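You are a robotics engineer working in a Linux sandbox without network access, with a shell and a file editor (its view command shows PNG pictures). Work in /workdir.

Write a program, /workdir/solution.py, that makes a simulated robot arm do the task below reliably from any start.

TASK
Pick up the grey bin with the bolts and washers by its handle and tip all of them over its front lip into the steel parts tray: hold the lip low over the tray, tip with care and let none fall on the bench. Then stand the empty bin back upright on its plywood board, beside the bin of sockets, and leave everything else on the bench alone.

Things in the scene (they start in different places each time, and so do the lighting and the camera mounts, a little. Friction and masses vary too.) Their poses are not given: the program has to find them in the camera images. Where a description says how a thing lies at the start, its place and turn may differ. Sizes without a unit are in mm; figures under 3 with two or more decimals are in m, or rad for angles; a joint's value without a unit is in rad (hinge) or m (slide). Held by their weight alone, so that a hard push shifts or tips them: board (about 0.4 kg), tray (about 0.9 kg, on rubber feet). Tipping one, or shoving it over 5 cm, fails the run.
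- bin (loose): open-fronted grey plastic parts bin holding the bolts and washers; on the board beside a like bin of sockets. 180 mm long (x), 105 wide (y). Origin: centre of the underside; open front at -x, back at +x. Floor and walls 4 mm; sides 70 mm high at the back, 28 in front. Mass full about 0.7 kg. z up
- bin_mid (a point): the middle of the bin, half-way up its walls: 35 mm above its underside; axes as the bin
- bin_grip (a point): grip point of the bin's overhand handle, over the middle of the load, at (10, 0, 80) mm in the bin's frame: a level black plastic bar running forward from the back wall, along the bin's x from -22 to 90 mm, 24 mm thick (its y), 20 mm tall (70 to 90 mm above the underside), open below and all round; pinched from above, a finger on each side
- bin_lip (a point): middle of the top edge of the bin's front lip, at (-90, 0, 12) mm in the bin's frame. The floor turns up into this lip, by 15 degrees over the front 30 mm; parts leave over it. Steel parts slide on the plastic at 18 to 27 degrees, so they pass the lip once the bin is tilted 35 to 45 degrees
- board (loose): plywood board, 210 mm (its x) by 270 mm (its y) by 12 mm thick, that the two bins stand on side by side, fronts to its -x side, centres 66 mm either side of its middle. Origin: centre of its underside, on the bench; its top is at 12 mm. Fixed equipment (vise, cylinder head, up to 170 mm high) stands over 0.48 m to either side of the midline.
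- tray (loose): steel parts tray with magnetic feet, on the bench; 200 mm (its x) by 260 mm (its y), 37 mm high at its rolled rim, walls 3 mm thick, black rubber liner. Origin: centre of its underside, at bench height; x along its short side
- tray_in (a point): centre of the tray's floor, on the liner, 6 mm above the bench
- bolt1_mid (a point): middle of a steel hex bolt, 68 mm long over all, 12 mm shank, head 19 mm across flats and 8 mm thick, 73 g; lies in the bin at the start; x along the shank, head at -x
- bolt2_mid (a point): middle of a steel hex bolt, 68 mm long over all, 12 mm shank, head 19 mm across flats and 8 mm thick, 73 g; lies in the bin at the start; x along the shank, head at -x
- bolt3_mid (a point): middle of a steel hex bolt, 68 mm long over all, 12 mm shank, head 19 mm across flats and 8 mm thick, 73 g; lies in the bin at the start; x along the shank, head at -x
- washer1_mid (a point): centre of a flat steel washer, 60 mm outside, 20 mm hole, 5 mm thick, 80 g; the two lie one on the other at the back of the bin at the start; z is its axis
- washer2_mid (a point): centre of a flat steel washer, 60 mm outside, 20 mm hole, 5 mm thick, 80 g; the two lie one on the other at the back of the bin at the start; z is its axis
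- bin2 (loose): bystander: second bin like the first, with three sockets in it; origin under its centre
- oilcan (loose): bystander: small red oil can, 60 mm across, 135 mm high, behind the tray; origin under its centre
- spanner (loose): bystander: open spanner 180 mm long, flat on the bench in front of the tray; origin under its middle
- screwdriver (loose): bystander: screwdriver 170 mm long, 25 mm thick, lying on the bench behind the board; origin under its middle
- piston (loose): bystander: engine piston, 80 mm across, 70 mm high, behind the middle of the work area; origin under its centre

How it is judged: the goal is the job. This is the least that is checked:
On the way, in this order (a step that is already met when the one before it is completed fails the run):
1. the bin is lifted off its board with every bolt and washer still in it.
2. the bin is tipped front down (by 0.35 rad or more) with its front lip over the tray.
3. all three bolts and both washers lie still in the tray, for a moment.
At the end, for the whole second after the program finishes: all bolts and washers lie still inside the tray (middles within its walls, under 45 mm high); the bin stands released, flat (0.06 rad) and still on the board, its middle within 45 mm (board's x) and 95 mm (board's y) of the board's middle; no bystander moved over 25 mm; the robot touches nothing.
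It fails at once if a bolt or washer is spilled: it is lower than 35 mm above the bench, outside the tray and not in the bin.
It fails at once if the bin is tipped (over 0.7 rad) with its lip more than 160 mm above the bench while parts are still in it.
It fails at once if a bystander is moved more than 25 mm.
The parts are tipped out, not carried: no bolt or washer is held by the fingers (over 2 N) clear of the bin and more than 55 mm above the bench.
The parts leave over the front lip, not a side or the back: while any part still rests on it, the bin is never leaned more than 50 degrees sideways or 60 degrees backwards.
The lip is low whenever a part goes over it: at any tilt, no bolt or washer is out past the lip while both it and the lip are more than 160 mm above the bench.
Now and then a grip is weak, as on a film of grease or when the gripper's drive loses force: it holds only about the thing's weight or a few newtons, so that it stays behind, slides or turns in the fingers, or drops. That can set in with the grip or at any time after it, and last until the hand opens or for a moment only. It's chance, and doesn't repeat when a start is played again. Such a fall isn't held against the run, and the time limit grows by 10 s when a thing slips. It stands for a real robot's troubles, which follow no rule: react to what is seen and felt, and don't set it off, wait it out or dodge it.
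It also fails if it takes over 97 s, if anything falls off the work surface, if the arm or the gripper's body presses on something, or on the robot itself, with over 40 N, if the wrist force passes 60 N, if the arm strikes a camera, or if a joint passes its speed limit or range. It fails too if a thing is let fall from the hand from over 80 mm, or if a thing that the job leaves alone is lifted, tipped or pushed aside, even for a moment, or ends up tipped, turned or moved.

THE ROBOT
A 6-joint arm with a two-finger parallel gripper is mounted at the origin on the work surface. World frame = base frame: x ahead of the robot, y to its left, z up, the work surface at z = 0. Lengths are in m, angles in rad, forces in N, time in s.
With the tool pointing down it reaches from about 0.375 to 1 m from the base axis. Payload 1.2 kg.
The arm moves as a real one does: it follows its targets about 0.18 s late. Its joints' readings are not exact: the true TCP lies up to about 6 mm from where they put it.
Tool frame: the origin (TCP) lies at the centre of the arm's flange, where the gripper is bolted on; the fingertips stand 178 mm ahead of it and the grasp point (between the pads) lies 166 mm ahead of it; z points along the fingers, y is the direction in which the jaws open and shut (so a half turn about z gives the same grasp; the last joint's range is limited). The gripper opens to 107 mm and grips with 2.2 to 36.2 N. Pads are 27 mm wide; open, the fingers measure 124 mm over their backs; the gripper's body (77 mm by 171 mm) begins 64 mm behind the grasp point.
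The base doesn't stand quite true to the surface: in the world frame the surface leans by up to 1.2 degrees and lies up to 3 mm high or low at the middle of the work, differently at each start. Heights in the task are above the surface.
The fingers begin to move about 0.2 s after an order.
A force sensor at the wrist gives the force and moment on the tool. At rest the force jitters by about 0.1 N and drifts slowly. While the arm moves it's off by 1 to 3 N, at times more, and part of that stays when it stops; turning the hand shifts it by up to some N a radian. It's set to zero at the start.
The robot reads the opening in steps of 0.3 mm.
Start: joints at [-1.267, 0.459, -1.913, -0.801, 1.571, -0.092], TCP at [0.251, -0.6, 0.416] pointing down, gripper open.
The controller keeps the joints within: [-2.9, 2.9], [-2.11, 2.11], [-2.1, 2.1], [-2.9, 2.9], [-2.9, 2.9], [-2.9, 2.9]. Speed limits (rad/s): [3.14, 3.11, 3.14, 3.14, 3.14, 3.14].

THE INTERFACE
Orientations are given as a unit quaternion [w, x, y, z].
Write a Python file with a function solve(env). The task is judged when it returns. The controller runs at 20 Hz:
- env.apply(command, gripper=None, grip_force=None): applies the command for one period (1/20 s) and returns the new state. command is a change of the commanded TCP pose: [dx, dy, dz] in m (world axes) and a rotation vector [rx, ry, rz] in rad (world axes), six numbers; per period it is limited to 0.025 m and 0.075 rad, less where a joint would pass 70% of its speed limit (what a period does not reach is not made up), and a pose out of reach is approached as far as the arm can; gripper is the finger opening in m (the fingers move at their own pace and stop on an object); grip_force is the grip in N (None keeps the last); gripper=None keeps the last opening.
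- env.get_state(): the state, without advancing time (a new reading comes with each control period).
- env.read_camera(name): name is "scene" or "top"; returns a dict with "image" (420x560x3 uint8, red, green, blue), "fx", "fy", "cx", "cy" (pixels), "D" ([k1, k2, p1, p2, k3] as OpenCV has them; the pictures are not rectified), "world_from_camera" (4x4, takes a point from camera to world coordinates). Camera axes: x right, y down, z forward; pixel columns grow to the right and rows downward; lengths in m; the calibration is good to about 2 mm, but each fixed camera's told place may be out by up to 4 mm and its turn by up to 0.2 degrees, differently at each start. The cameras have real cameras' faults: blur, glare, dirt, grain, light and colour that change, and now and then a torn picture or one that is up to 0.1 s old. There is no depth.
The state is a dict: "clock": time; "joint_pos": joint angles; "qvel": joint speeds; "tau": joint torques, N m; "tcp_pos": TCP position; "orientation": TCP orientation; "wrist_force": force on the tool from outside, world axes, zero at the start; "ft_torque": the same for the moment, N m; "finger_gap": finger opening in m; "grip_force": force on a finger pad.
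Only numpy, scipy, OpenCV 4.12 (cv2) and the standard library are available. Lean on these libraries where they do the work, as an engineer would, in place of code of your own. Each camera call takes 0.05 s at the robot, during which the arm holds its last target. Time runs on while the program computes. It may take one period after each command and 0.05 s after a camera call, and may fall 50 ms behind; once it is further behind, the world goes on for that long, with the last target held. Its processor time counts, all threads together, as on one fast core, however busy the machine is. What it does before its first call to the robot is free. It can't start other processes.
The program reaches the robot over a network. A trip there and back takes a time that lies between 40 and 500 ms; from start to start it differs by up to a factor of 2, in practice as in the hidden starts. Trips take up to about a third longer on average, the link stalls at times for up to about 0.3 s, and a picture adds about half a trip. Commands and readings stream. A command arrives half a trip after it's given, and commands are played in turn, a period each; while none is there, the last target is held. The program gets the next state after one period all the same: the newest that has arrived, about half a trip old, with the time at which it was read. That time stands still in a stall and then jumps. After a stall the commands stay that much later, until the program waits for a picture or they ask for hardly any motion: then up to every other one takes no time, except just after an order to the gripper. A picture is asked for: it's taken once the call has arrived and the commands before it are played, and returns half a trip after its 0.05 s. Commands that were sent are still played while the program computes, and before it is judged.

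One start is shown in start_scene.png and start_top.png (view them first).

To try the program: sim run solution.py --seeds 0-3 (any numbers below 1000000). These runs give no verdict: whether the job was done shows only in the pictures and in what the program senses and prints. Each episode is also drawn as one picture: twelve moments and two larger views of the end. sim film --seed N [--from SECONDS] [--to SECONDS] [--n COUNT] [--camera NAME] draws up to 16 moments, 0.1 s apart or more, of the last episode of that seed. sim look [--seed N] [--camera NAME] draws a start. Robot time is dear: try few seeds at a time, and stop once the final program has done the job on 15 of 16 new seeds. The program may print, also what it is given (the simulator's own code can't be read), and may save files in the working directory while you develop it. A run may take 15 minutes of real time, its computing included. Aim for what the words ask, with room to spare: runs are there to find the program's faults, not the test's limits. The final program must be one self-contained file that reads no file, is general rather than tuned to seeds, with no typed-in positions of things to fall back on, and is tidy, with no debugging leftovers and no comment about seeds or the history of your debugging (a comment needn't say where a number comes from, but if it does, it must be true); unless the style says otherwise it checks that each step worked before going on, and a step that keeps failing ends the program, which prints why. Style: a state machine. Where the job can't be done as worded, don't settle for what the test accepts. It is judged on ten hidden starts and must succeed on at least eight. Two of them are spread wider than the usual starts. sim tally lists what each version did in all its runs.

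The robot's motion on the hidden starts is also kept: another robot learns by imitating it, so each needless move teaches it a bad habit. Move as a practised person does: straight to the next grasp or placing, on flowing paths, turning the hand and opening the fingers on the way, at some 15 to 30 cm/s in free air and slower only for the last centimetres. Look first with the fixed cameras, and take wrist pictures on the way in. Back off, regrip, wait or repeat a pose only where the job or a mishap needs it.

View /workdir/start_scene.png

View /workdir/start_top.png

```bash
cd /workdir; ls -la; sim --help; sim run --help; sim look --help; sim film --help; nproc; python3 -c "import cv2,scipy,numpy;print(cv2.__version__,scipy.__version__,numpy.__version__)"
```

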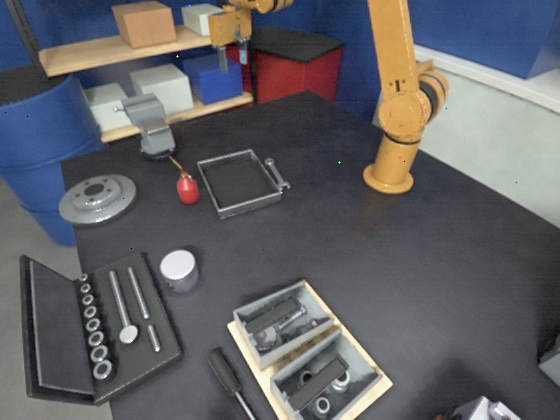

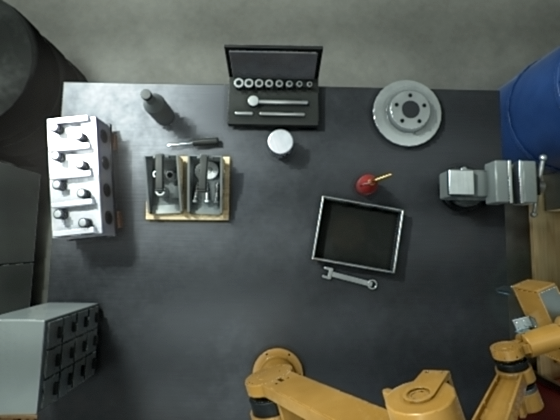

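```text
total 620
drwxr-xr-x  3 agent agent   4096 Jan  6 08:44 .
drwxr-xr-x 23 root  root    4096 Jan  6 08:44 ..
drwxr-xr-x  2 agent agent   4096 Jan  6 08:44 pics
-rw-r--r--  1 agent agent 340579 Jan  1  1970 start_scene.png
-rw-r--r--  1 agent agent 278269 Jan  1  1970 start_top.png
usage: sim [-h] {run,look,film,tally} ...

positional arguments:
  {run,look,film,tally}

options:
  -h, --help            show this help message and exit
usage: sim run [-h] [--seeds SEEDS] [--film] program

positional arguments:
  program

options:
  -h, --help     show this help message and exit
  --seeds SEEDS
  --film
usage: sim look [-h] [--seed SEED] [--camera CAMERA]

options:
  -h, --help       show this help message and exit
  --seed SEED
  --camera CAMERA
usage: sim film [-h] [--seed SEED] [--from START] [--to STOP] [--n N]
                [--camera CAMERA]

options:
  -h, --help       show this help message and exit
  --seed SEED
  --from START
  --to STOP
  --n N
  --camera CAMERA
4
4.12.0 1.16.1 2.3.5
```

```bash
cd /workdir; mkdir -p data; cat > grab.py <<'E'
import numpy as np, pickle, time, os
def solve(env):
    s=env.get_state()
    out={'state':s}
    for n in ('top','scene'):
        out[n]=[]
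    for i in range(3):
        for n in ('top','scene'):
            out[n].append(env.read_camera(n))
            print(n, env.get_state()['clock'])
    k=len(os.listdir('data'))
    print(s)
    for n in ('top','scene'):
        print({a:b for a,b in out[n][0].items() if a!='image'})
    pickle.dump(out,open('data/%d.pkl'%int(abs(out['top'][0]['world_from_camera'][0,3])*1e7),'wb'))
E
sim run grab.py --seeds 0-1; ls data pics; sim look --seed 2; sim tally
```

```text
seed 0: ran (2.58 s)
  peaks (forces smoothed over 0.04 s; joint_speed as a share of its limit): {'wrist_N': 0.02, 'joint_speed': 0.0}
  printed:
    top 0.15
    scene 0.3667
    top 0.5833
    scene 0.8083
    top 1.025
    scene 1.2333
    {'clock': 0.0, 'joint_pos': array([-1.26740021,  0.45851849, -1.91328436, -0.8000374 ,  1.57080183,
           -0.09240373]), 'qvel': array([ 0.00028158, -0.00049414, -0.00058224, -0.0003782 , -0.00060549,
           -0.00017619]), 'tau': array([-7.98002491e-02, -2.28831384e+01,  8.34387854e+00, -1.98057123e+00,
           -4.69519628e-03,  6.73411816e-03]), 'tcp_pos': array([ 0.2505475 , -0.5996196 ,  0.41584374]), 'orientation': array([-3.06793964e-04,  8.32329862e-01, -5.54280403e-01, -3.75081062e-04]), 'wrist_force': array([0., 0., 0.]), 'ft_torque': array([-4.27878660e-05, -6.02038944e-04,  3.64179618e-04]), 'grip_force': 0.0, 'finger_gap': 0.106836}
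    {'fx': 372.64500000000004, 'fy': 372.64500000000004, 'cx': 279.5, 'cy': 209.5, 'D': array([-0.05,  0.06,  0.  ,  0.  ,  0.  ]), 'world_from_camera': array([[-0.00591841, -0.99340549,  0.11450108,  0.38759176],
           [-0.99994247,  0.00690364,  0.00820993, -0.01360542],
           [-0.00894626, -0.1144459 , -0.9933892 ,  1.2171737 ],
           [ 0.        ,  0.        ,  0.        ,  1.        ]])}
    {'fx': 285.36375, 'fy': 284.19125, 'cx': 263.12875, 'cy': 215.7475, 'D': array([ 0.023, -0.038,  0.   ,  0.   ,  0.   ]), 'world_from_camera': array([[-0.88908823,  0.34095988, -0.30539888,  0.74258214],
           [ 0.4575741 ,  0.67976908, -0.57318404,  0.45566851],
           [ 0.01216795, -0.6493538 , -0.7603891 ,  0.66477384],
           [ 0.        ,  0.        ,  0.        ,  1.        ]])}
seed 1: ran (2.65 s)
  peaks (forces smoothed over 0.04 s; joint_speed as a share of its limit): {'wrist_N': 0.02, 'joint_speed': 0.0}
  printed:
    top 0.1583
    scene 0.3917
    top 0.6333
    scene 0.8417
    top 1.0667
    scene 1.2917
    {'clock': 0.0, 'joint_pos': array([-1.26740986,  0.45852019, -1.91328567, -0.80004186,  1.5707921 ,
           -0.0923989 ]), 'qvel': array([-5.84176184e-05,  9.09037050e-05, -5.52895218e-04,  8.25403947e-04,
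            5.19843027e-04,  7.87006183e-04]), 'tau': array([ 3.47286838e-01, -2.30314497e+01,  8.30283675e+00, -1.97215484e+00,
            2.98558894e-02,  1.59139467e-02]), 'tcp_pos': array([ 0.25054134, -0.59962217,  0.41584278]), 'orientation': array([-3.02553702e-04,  8.32325849e-01, -5.54286430e-01, -3.77574826e-04]), 'wrist_force': array([0., 0., 0.]), 'ft_torque': array([0.00697797, 0.00465171, 0.00262938]), 'grip_force': 0.0, 'finger_gap': 0.106836}
    {'fx': 372.64500000000004, 'fy': 372.64500000000004, 'cx': 279.5, 'cy': 209.5, 'D': array([-0.05,  0.06,  0.  ,  0.  ,  0.  ]), 'world_from_camera': array([[-2.04554239e-02, -9.94106515e-01,  1.06460377e-01,
             3.91777297e-01],
           [-9.99790501e-01,  2.02616594e-02, -2.90146285e-03,
             1.08023643e-02],
           [ 7.27299219e-04, -1.06497424e-01, -9.94312712e-01,
             1.23994392e+00],
           [ 0.00000000e+00,  0.00000000e+00,  0.00000000e+00,
             1.00000000e+00]])}
    {'fx': 285.36375, 'fy': 284.19125, 'cx': 263.12875, 'cy': 215.7475, 'D': array([ 0.023, -0.038,  0.   ,  0.   ,  0.   ]), 'world_from_camera': array([[-0.87168594,  0.35422217, -0.33865954,  0.75494079],
           [ 0.48970544,  0.65606226, -0.57425682,  0.43946428],
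           [ 0.01876725, -0.66641501, -0.74534477,  0.61770139],
           [ 0.        ,  0.        ,  0.        ,  1.        ]])}
2 run
data:
3875917.pkl
3917772.pkl

pics:
picture: /workdir/pics/look_1.png
version 1, grab.py: 2 runs, on seeds 0-1; peak wrist force 0 N, highest fall 0 mm, largest shift of a thing to be left alone 0 mm
The program as it stands hasn't run.
```

```bash
cd /workdir; cat > grab.py <<'E'
import numpy as np, pickle, time, os
def solve(env):
    s=env.get_state()
    out={'state':s,'top':[],'scene':[]}
    for i in range(2):
        for n in ('top','scene'):
            out[n].append(env.read_camera(n))
    name='data/%d.pkl'%int(abs(out['top'][0]['world_from_camera'][0,3])*1e7)
    print(name, env.get_state()['clock'])
    pickle.dump(out,open(name,'wb'))
E
mv data/3875917.pkl data/s0.pkl; mv data/3917772.pkl data/s1.pkl
sim run grab.py --seeds 2-15 > log.txt; python3 - <<'E'
import re,os
t=open('log.txt').read()
for s,n,c in re.findall(r'seed (\d+):.*?(data/\d+.pkl) ([\d.]+)',t,re.S):
    os.rename(n,f'data/s{s}.pkl');print(s,c)
import pickle,cv2,numpy as np
for cam in('top','scene'):
  for h in range(2):
    ims=[pickle.load(open(f'data/s{i}.pkl','rb'))[cam][0]['image'][...,::-1] for i in range(h*8,h*8+8)]
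    ims.append(ims[0]*0)
    cv2.imwrite(f'pics/m_{cam}{h}.png',np.vstack([np.hstack(ims[i*3:i*3+3]) for i in range(3)]))
E
```

View /workdir/pics/m_top0.png

View /workdir/pics/m_scene0.png

View /workdir/pics/m_top1.png

View /workdir/pics/m_scene1.png

```text
2 0.6917
3 0.6917
4 0.8583
5 0.75
6 0.875
7 0.8917
8 0.6917
9 0.725
10 0.825
11 0.8583
12 0.7333
13 1.0
14 0.6667
15 0.775
```

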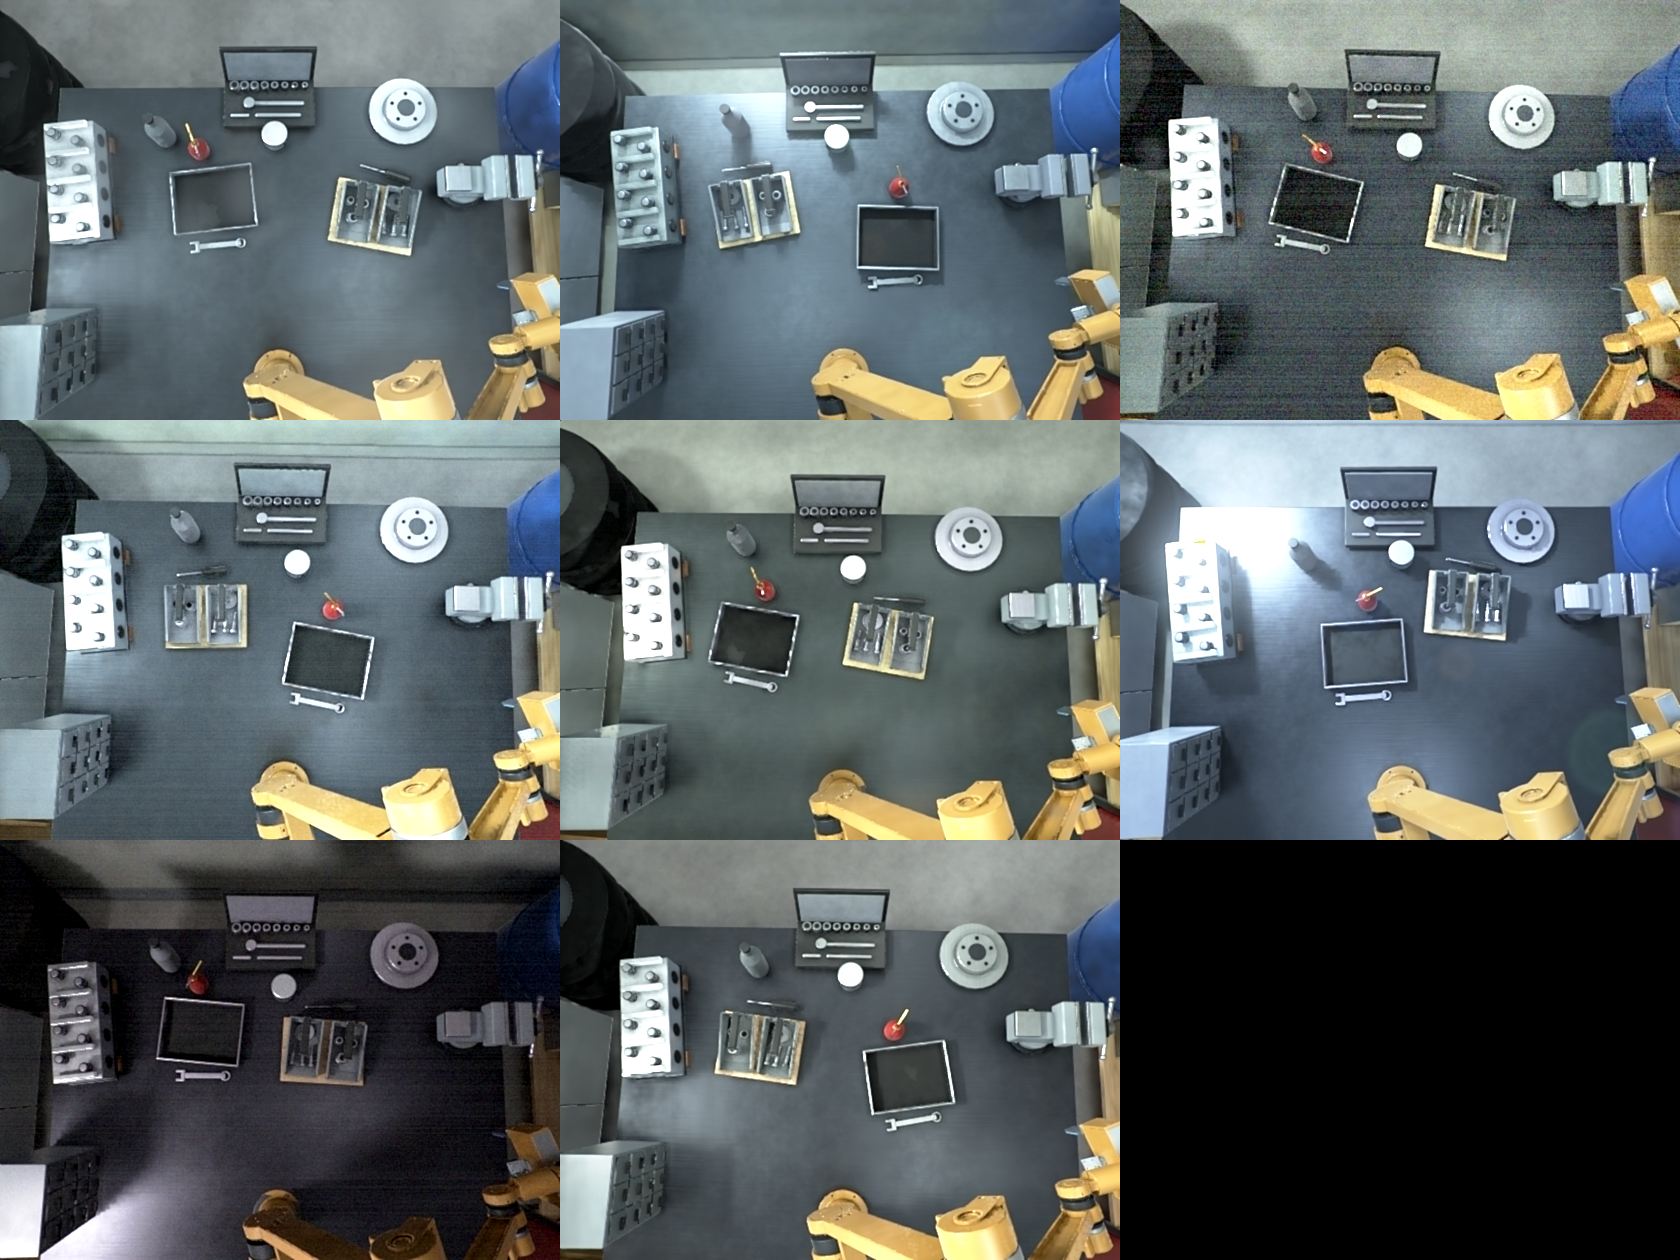

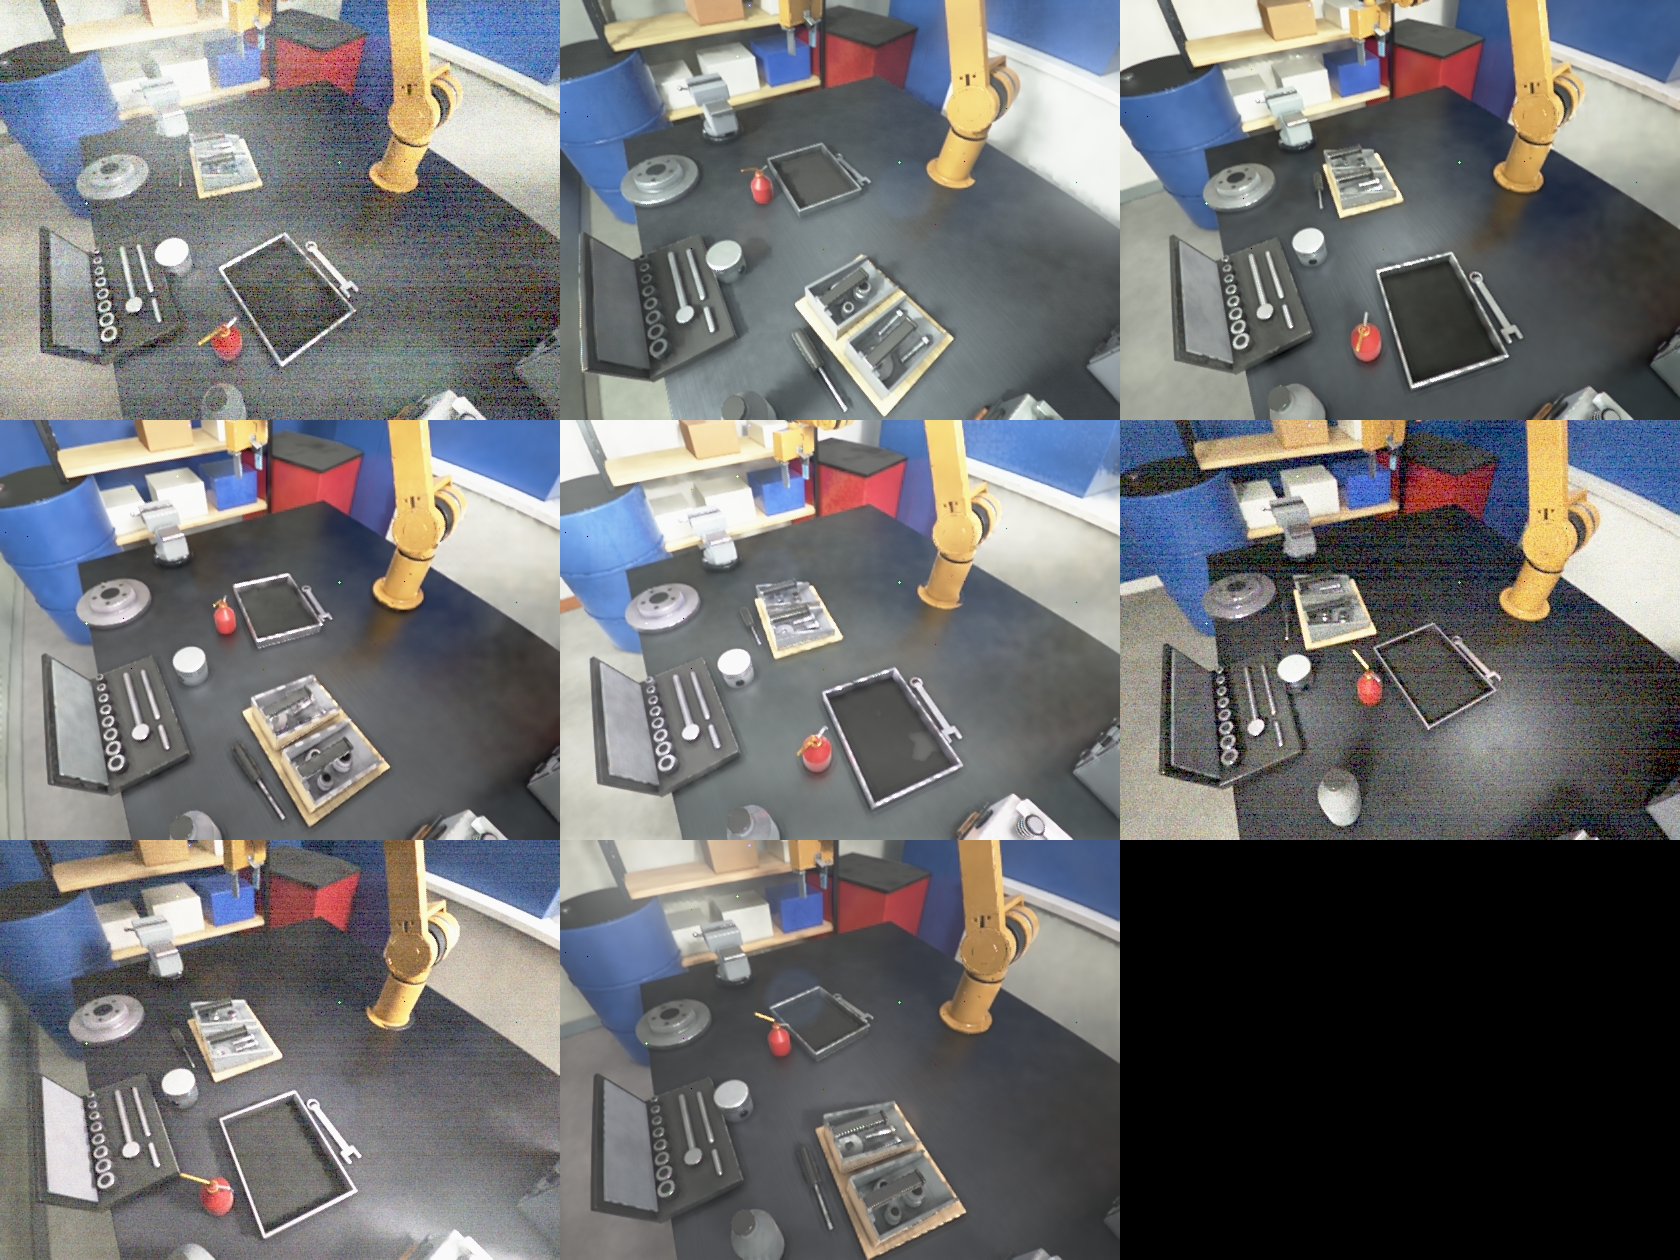

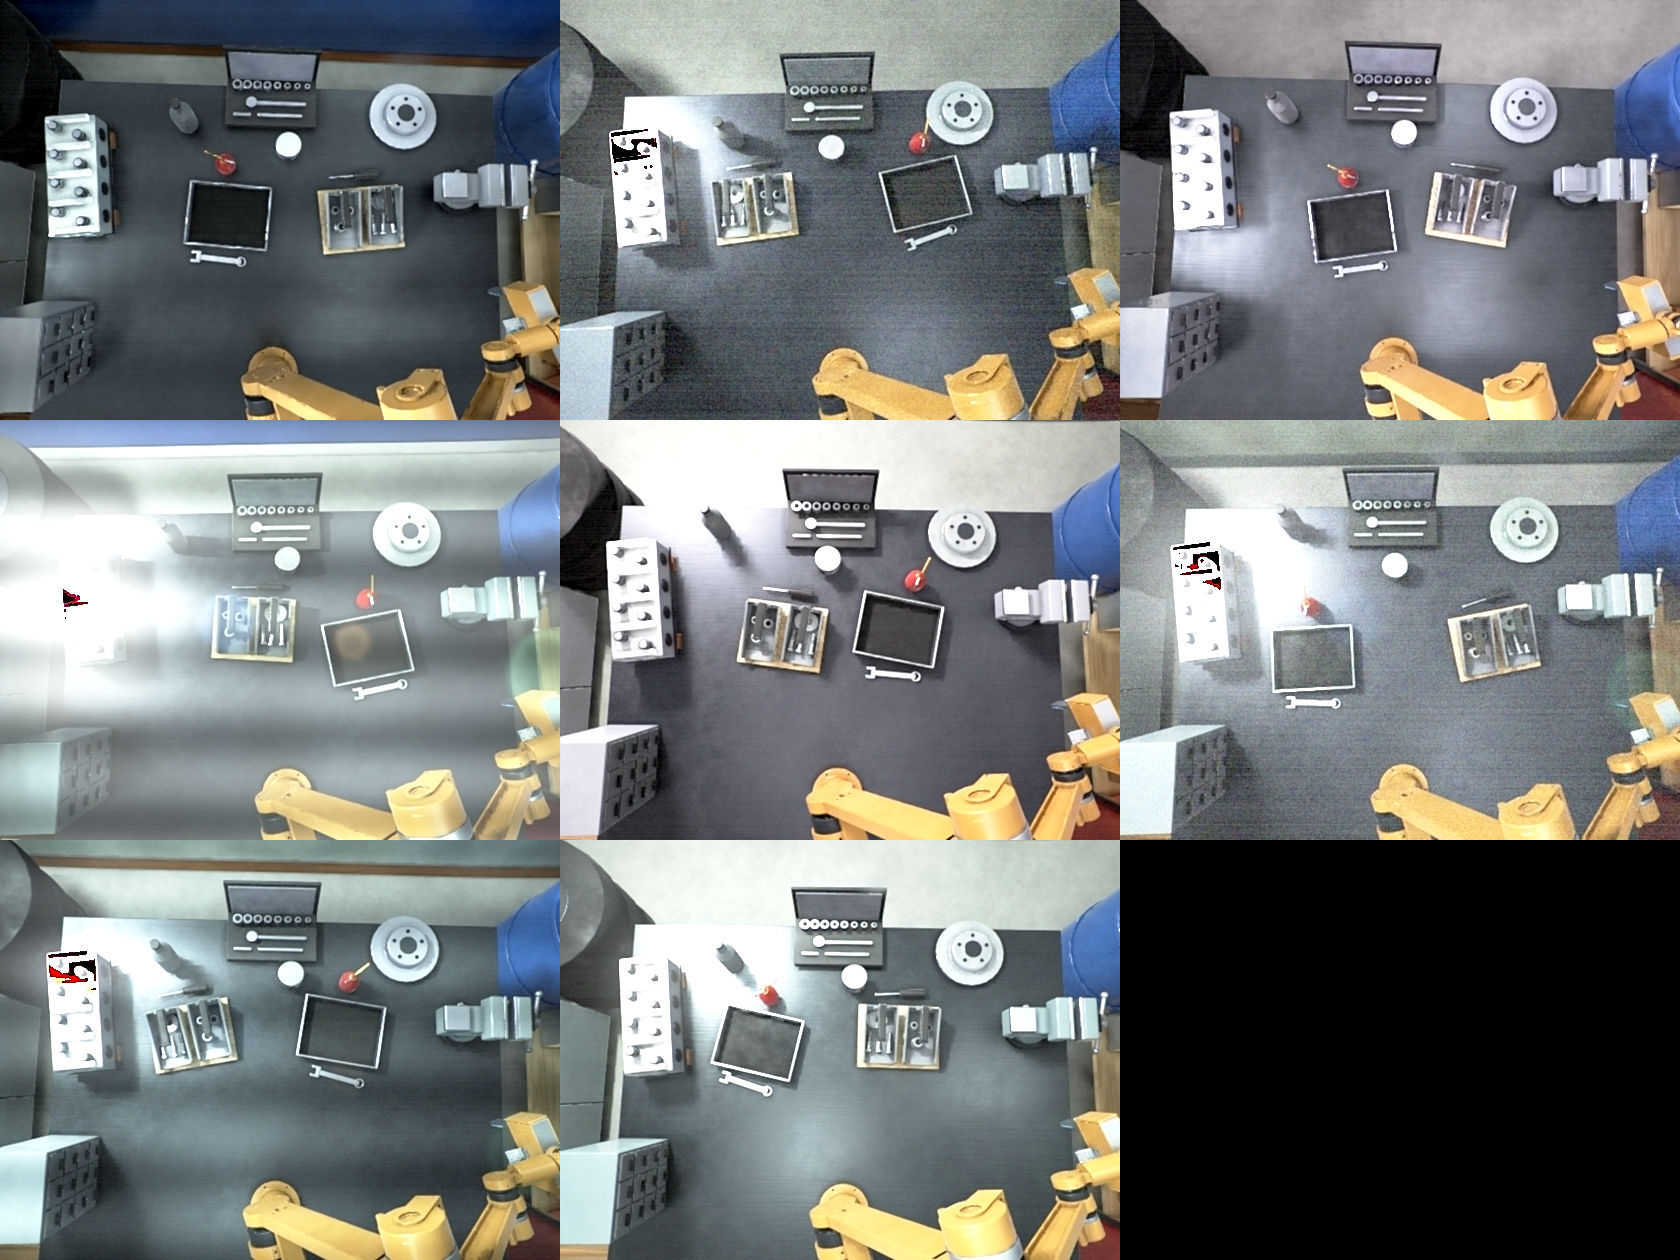

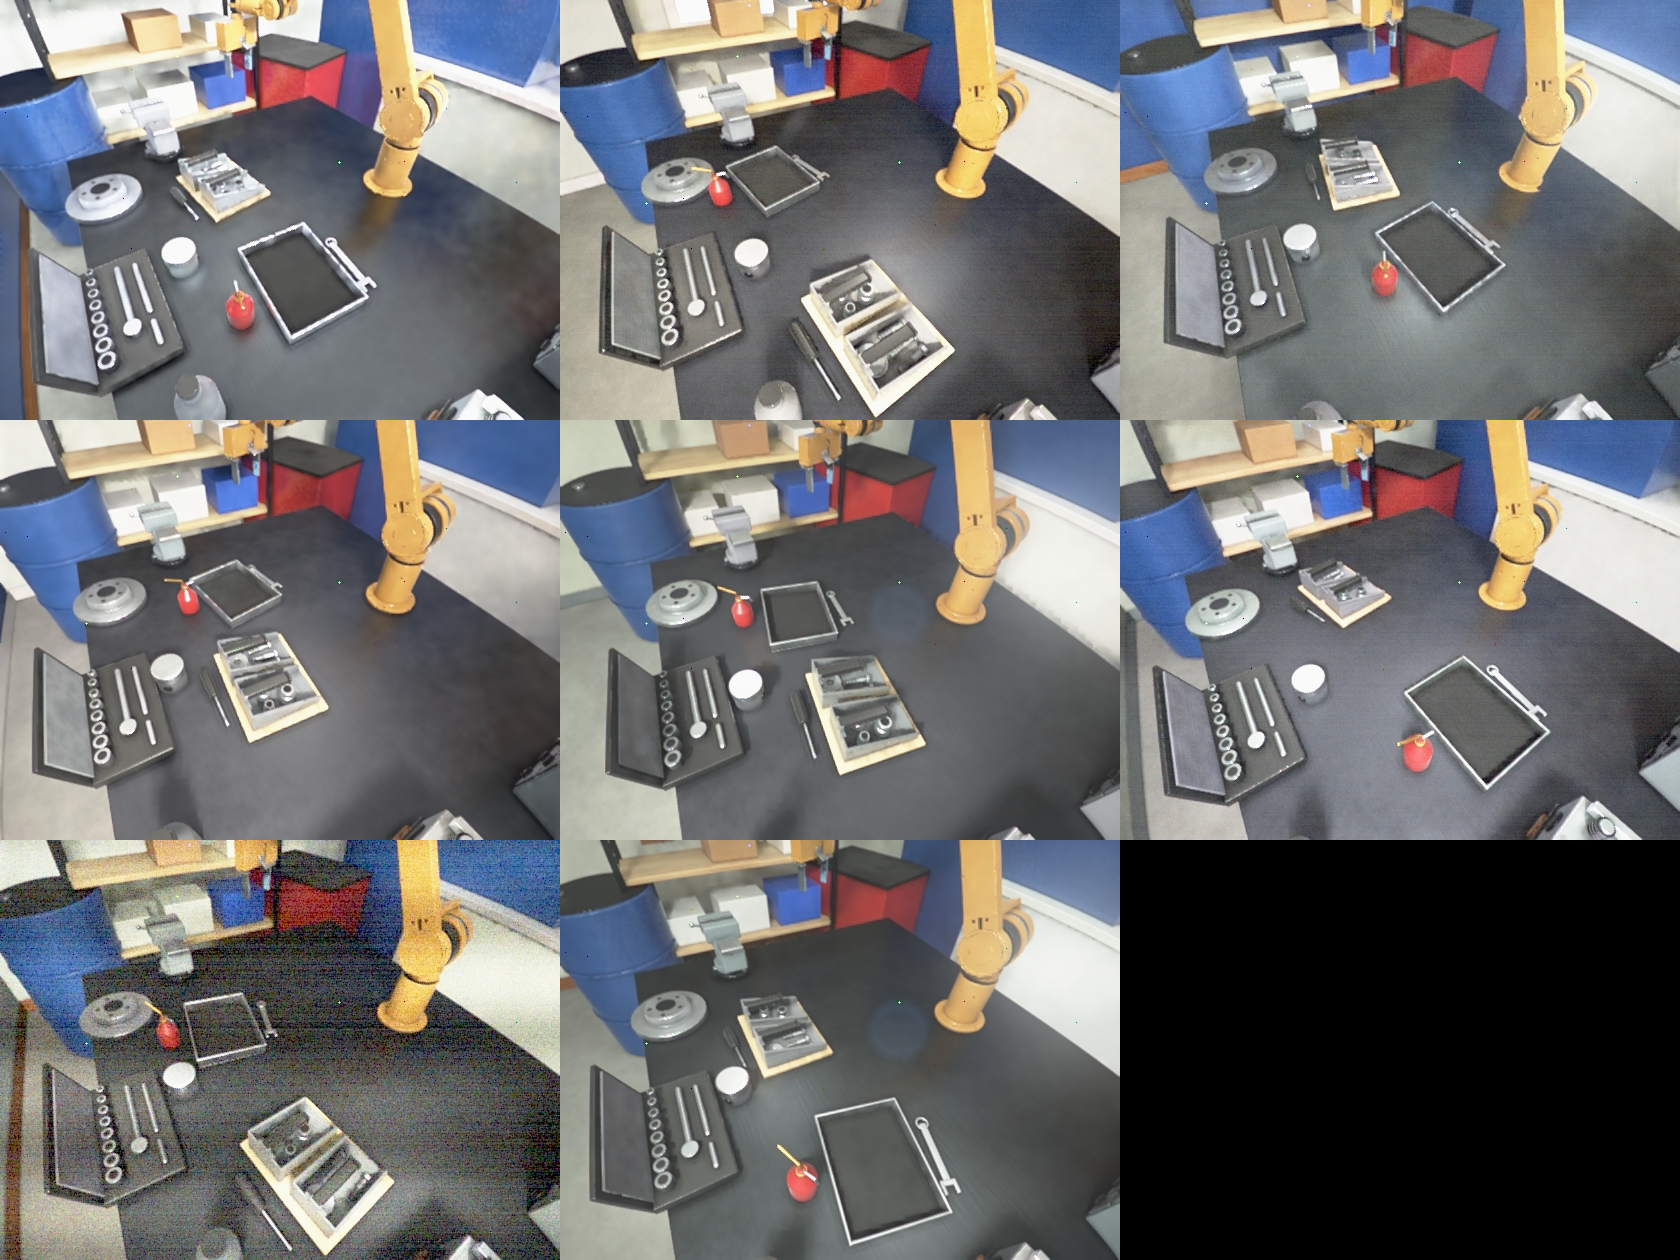

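```bash
cd /workdir; cat > util.py <<'E'
import pickle,cv2,numpy as np
def load(i): return pickle.load(open(f'data/s{i}.pkl','rb'))
def proj(c,P):
    T=np.linalg.inv(c['world_from_camera']);p=P@T[:3,:3].T+T[:3,3]
    x=p[...,:2]/p[...,2:];r=(x**2).sum(-1,keepdims=True);D=c['D']
    x=x*(1+D[0]*r+D[1]*r*r)
    return x*[c['fx'],c['fy']]+[c['cx'],c['cy']]
def sheet(ims,n,f):
    while len(ims)%n: ims.append(ims[0]*0)
    cv2.imwrite(f,np.vstack([np.hstack(ims[i:i+n]) for i in range(0,len(ims),n)])[...,::-1])
E
python3 - <<'E'
from util import *
C=[(375,215),(195,210),(350,222),(205,195),(330,218),(348,184),(323,208),(200,206),(362,218),(196,208),(350,210),(254,207),(223,213),(375,222),(192,196),(339,196)]
S=[(225,168),(315,335),(240,182),(315,330),(240,198),(215,190),(233,197),(330,340),(222,185),(318,338),(238,175),(270,265),(305,292),(222,176),(315,335),(222,196)]
a=[];b=[]
for i in range(16):
    d=load(i);im=np.mean([c['image'] for c in d['top'][:2]],0).astype(np.uint8)
    a.append(cv2.resize(cv2.getRectSubPix(im,(110,100),C[i]),None,fx=4,fy=4,interpolation=cv2.INTER_CUBIC))
    im=np.mean([c['image'] for c in d['scene'][:2]],0).astype(np.uint8)
    w=1 if S[i][1]<230 else 1.6
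    b.append(cv2.resize(cv2.getRectSubPix(im,(int(110*w),int(100*w)),S[i]),(440,400),interpolation=cv2.INTER_CUBIC))
sheet(a,4,'pics/a.png');sheet(b,4,'pics/b.png')
E
```

View /workdir/pics/a.png

View /workdir/pics/b.png

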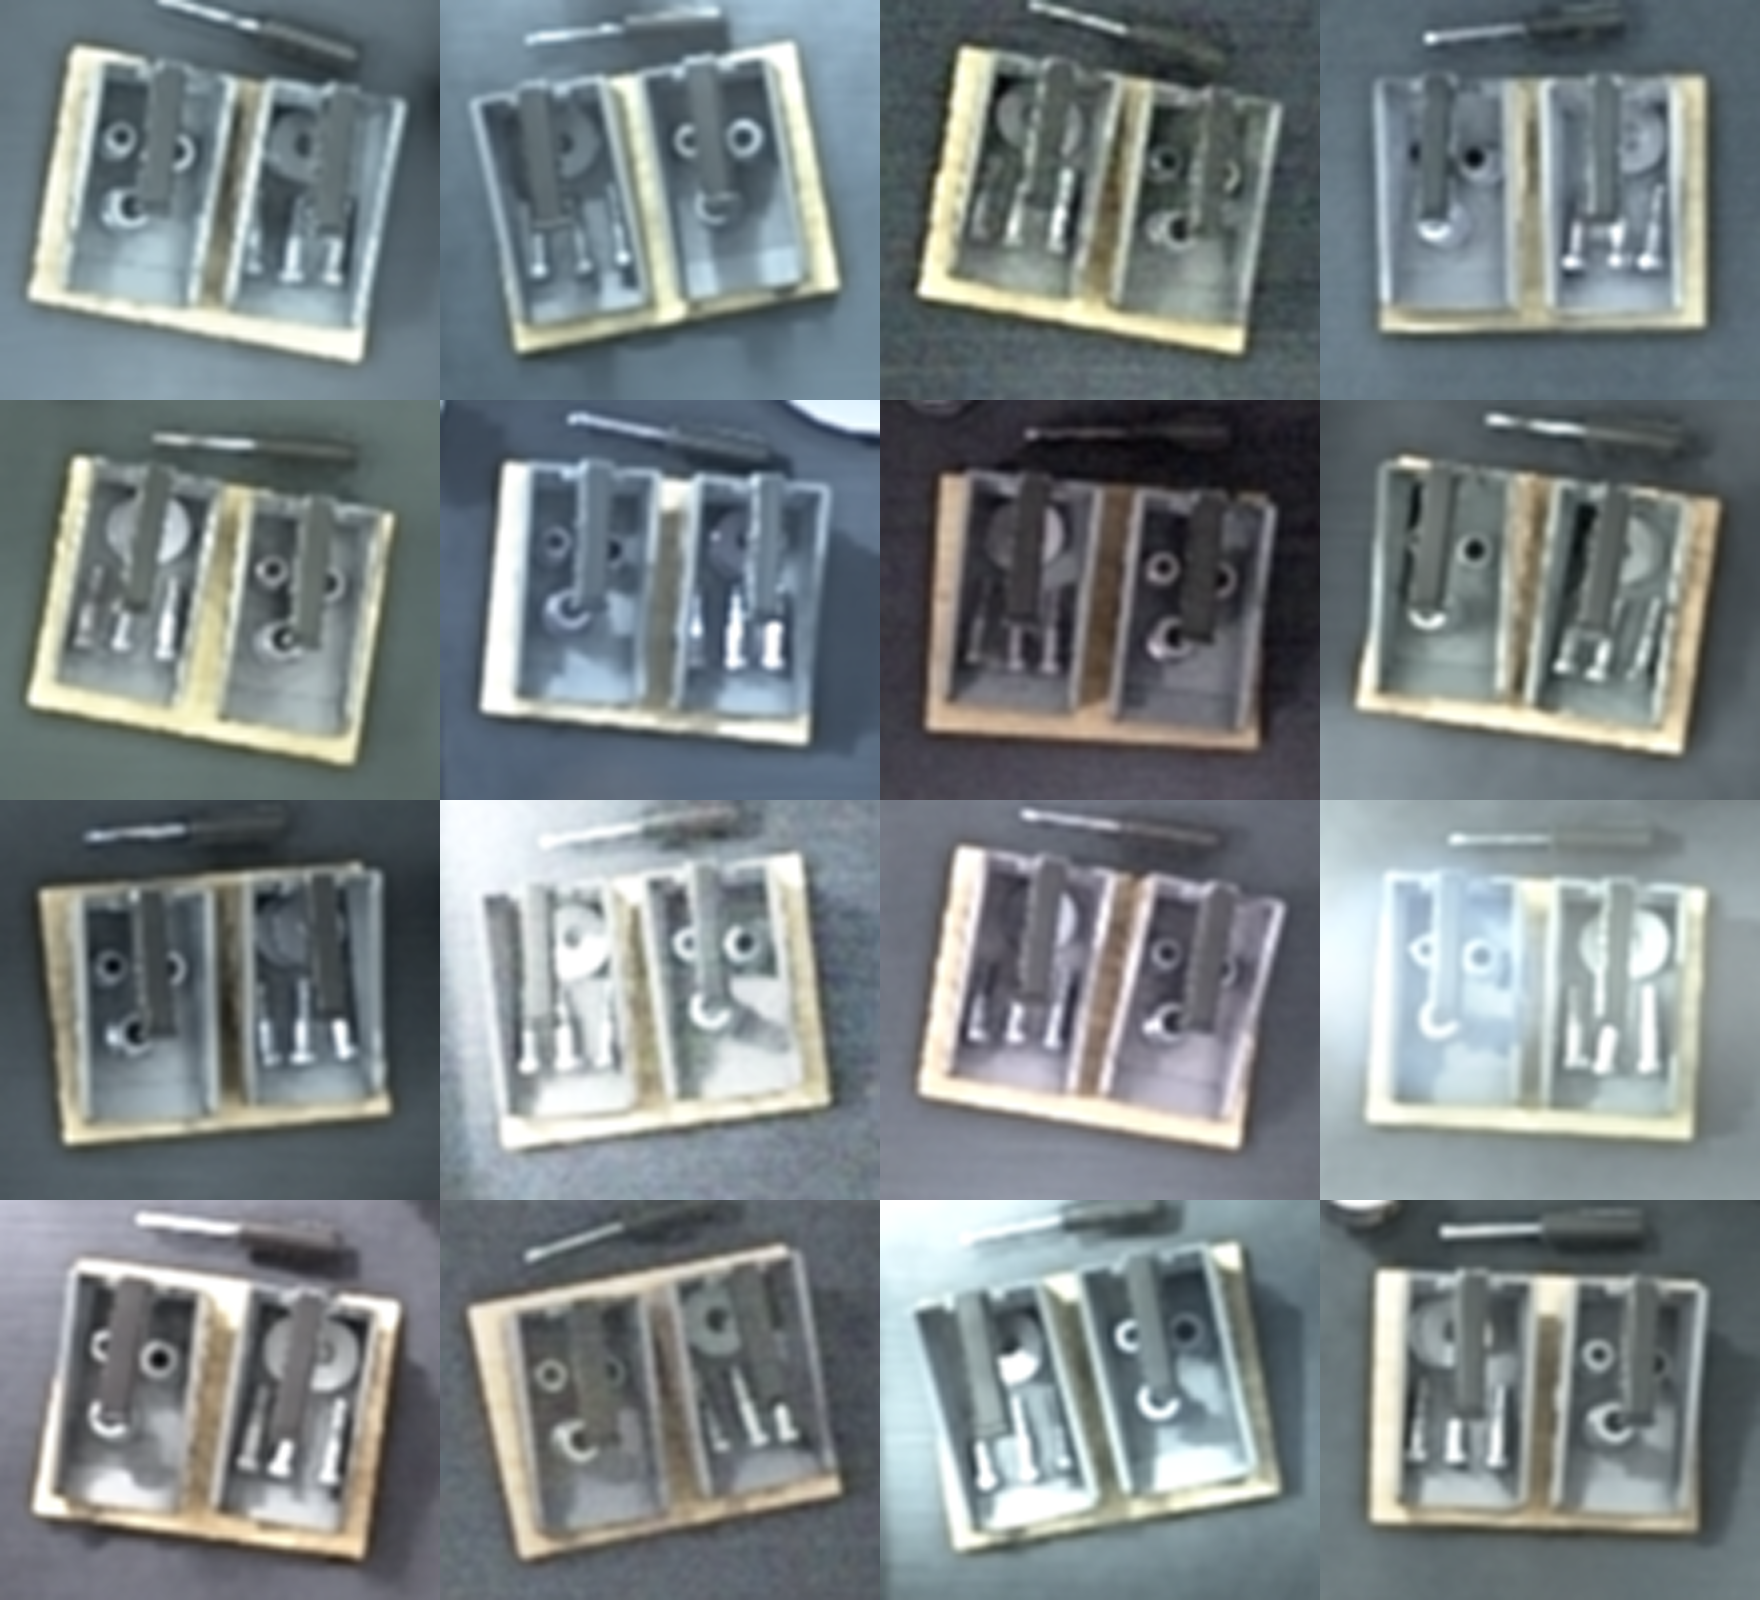

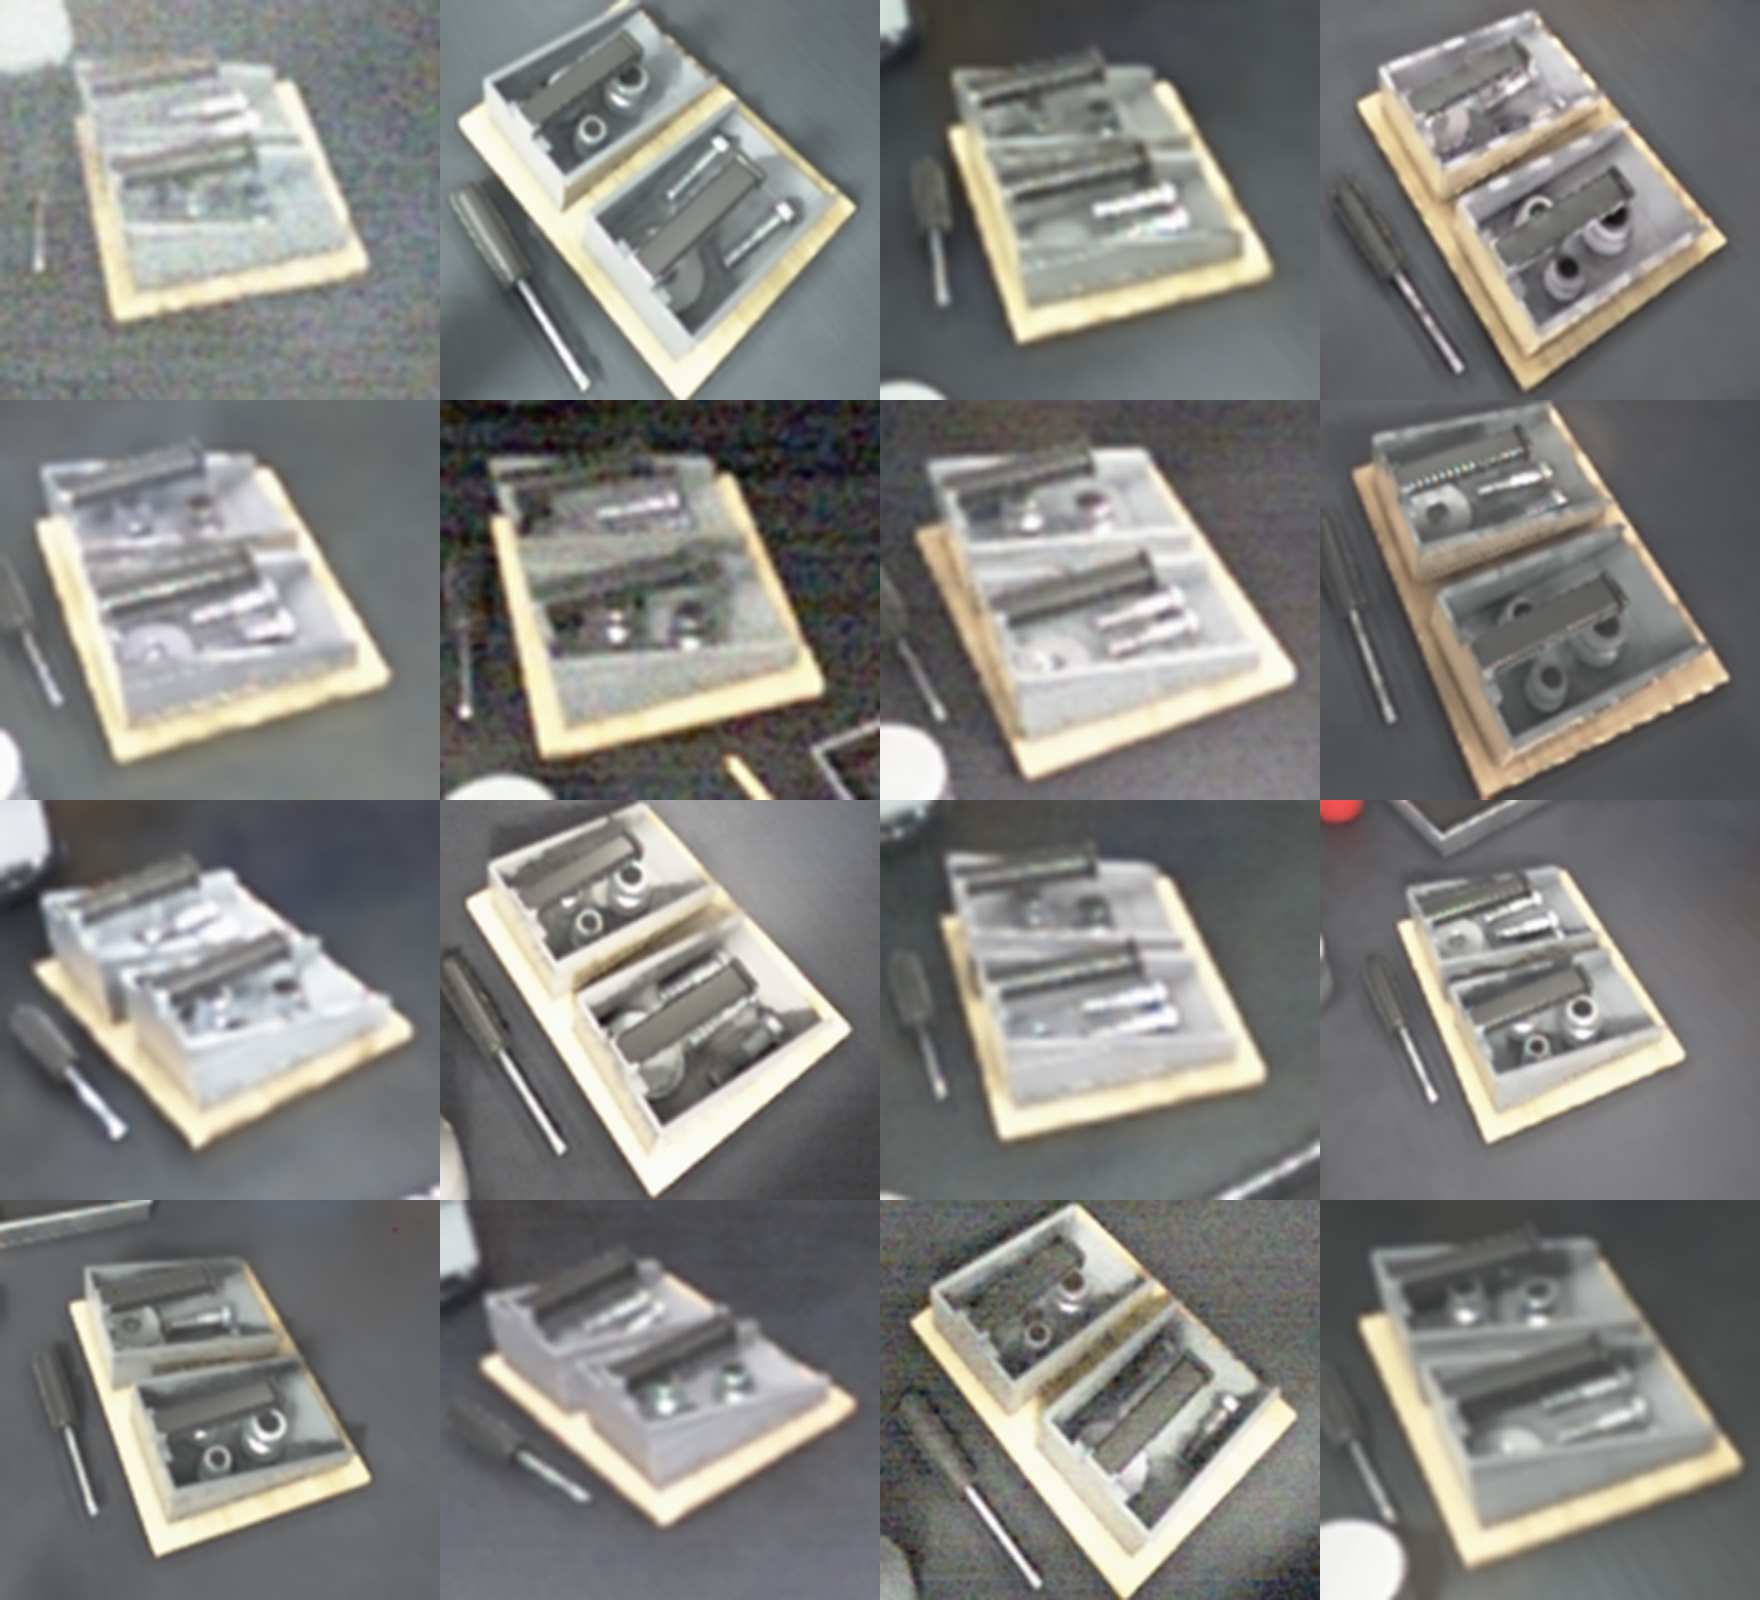

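```bash
cd /workdir; cat > kin.py <<'E'
import numpy as np, pickle
from scipy.spatial.transform import Rotation as R, Slerp
def solve(env):
    s=env.get_state(); log=[];pics=[]
    p=s['tcp_pos'].copy(); r=R.from_quat(s['orientation'],scalar_first=True)
    down=R.from_matrix([[0,-1,0],[-1,0,0],[0,0,-1]])
    base=R.from_matrix([[1,0,0],[0,-1,0],[0,0,-1]])
    def go(P,yaw,tilt,T):
        nonlocal p,r
        Q=R.from_euler('z',yaw)*R.from_euler('y',-tilt)*base
        p0,r0=p,r;n=int(T*20);w=(Q*r0.inv()).as_rotvec()
        for i in range(1,n+13):
            u=min(i/n,1);u=u*u*(3-2*u)
            pn=p0+(np.array(P)-p0)*u;rn=R.from_rotvec(w*u)*r0
            s=env.apply(np.r_[pn-p,(rn*r.inv()).as_rotvec()]);p,r=pn,rn
            log.append(dict(s,cp=p,cq=r.as_quat(scalar_first=True)))
        print(P,yaw,tilt,'err',(s['tcp_pos']-p).round(4),s['joint_pos'].round(2),s['wrist_force'].round(2),s['ft_torque'].round(3))
        pics.append((s,env.read_camera('top'),env.read_camera('scene')))
    go([.6,-.2,.40],0,0,2.5)
    go([.6,.1,.36],0,0,1.5)
    go([.55,.1,.36],0,.9,2)
    go([.6,-.1,.36],0,0,2)
    go([.6,-.1,.36],1.2,.0,2)
    go([.55,-.2,.36],1.2,.9,2)
    go([.55,0,.36],0,0,2)
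    go([.55,.1,.36],-1.2,.9,2.5)
    go([.5,.0,.33],0,.9,2)
    go([.35,.0,.3],0,.9,2)
    pickle.dump((log,pics),open('data/kin.pkl','wb'))
E
sim run kin.py --seeds 3 --film
```

```text
seed 3: ran (31.59 s)
  peaks (forces smoothed over 0.04 s; joint_speed as a share of its limit): {'wrist_N': 0.55, 'joint_speed': 0.36}
  printed:
    [0.6, -0.2, 0.4] 0 0 err [-0.0002 -0.0005  0.0004] [-0.42  0.46 -1.98 -0.86  1.57 -0.42] [-0.98 -0.   -0.2 ] [ 0.009  0.011 -0.008]
    [0.6, 0.1, 0.36] 0 0 err [ 0.     -0.0007  0.0004] [ 0.07  0.5  -2.08 -1.    1.57  0.07] [-0.83  0.18 -0.25] [ 0.     0.004 -0.005]
    [0.55, 0.1, 0.36] 0 0.9 err [0.0372 0.0064 0.0086] [ 0.08  0.76 -2.09 -2.16  1.5   0.05] [-0.8   0.01 -0.59] [0.016 0.523 0.007]
    [0.6, -0.1, 0.36] 0 0 err [0.0443 0.0076 0.0088] [-0.23  0.53 -1.95 -0.89  1.56 -0.23] [-0.98  0.05 -0.23] [ 0.017 -0.008  0.001]
    [0.6, -0.1, 0.36] 1.2 0.0 err [0.0443 0.0072 0.0091] [-0.23  0.53 -1.95 -0.92  1.55 -1.43] [-1.37 -0.62 -0.18] [0.022 0.017 0.001]
    [0.55, -0.2, 0.36] 1.2 0.9 err [0.0442 0.0076 0.0087] [-0.46  0.5  -2.03 -0.85  2.45 -1.7 ] [-1.23 -0.52 -0.48] [-0.456  0.201  0.006]
    [0.55, 0, 0.36] 0 0 err [0.0541 0.0049 0.0114] [-0.09  0.47 -2.07 -0.94  1.57 -0.09] [-1.02 -0.08 -0.2 ] [ 0.004 -0.009  0.   ]
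    [0.55, 0.1, 0.36] -1.2 0.9 err [0.0579 0.0053 0.0124] [ 0.12  0.59 -2.08 -1.39  0.73  1.2 ] [ 0.11  0.05 -0.41] [0.483 0.19  0.011]
    [0.5, 0.0, 0.33] 0 0.9 err [0.0945 0.0085 0.0135] [-0.09  0.81 -2.1  -2.22  1.63 -0.06] [-0.8   0.12 -0.43] [0.008 0.51  0.002]
    [0.35, 0.0, 0.3] 0 0.9 err [0.2414 0.0134 0.0034] [-0.08  0.9  -2.1  -2.3   1.62 -0.05] [-0.6   0.2  -0.23] [0.022 0.511 0.007]
seed 3 drawn, picture: /workdir/pics/film_17_3.png
1 run
```

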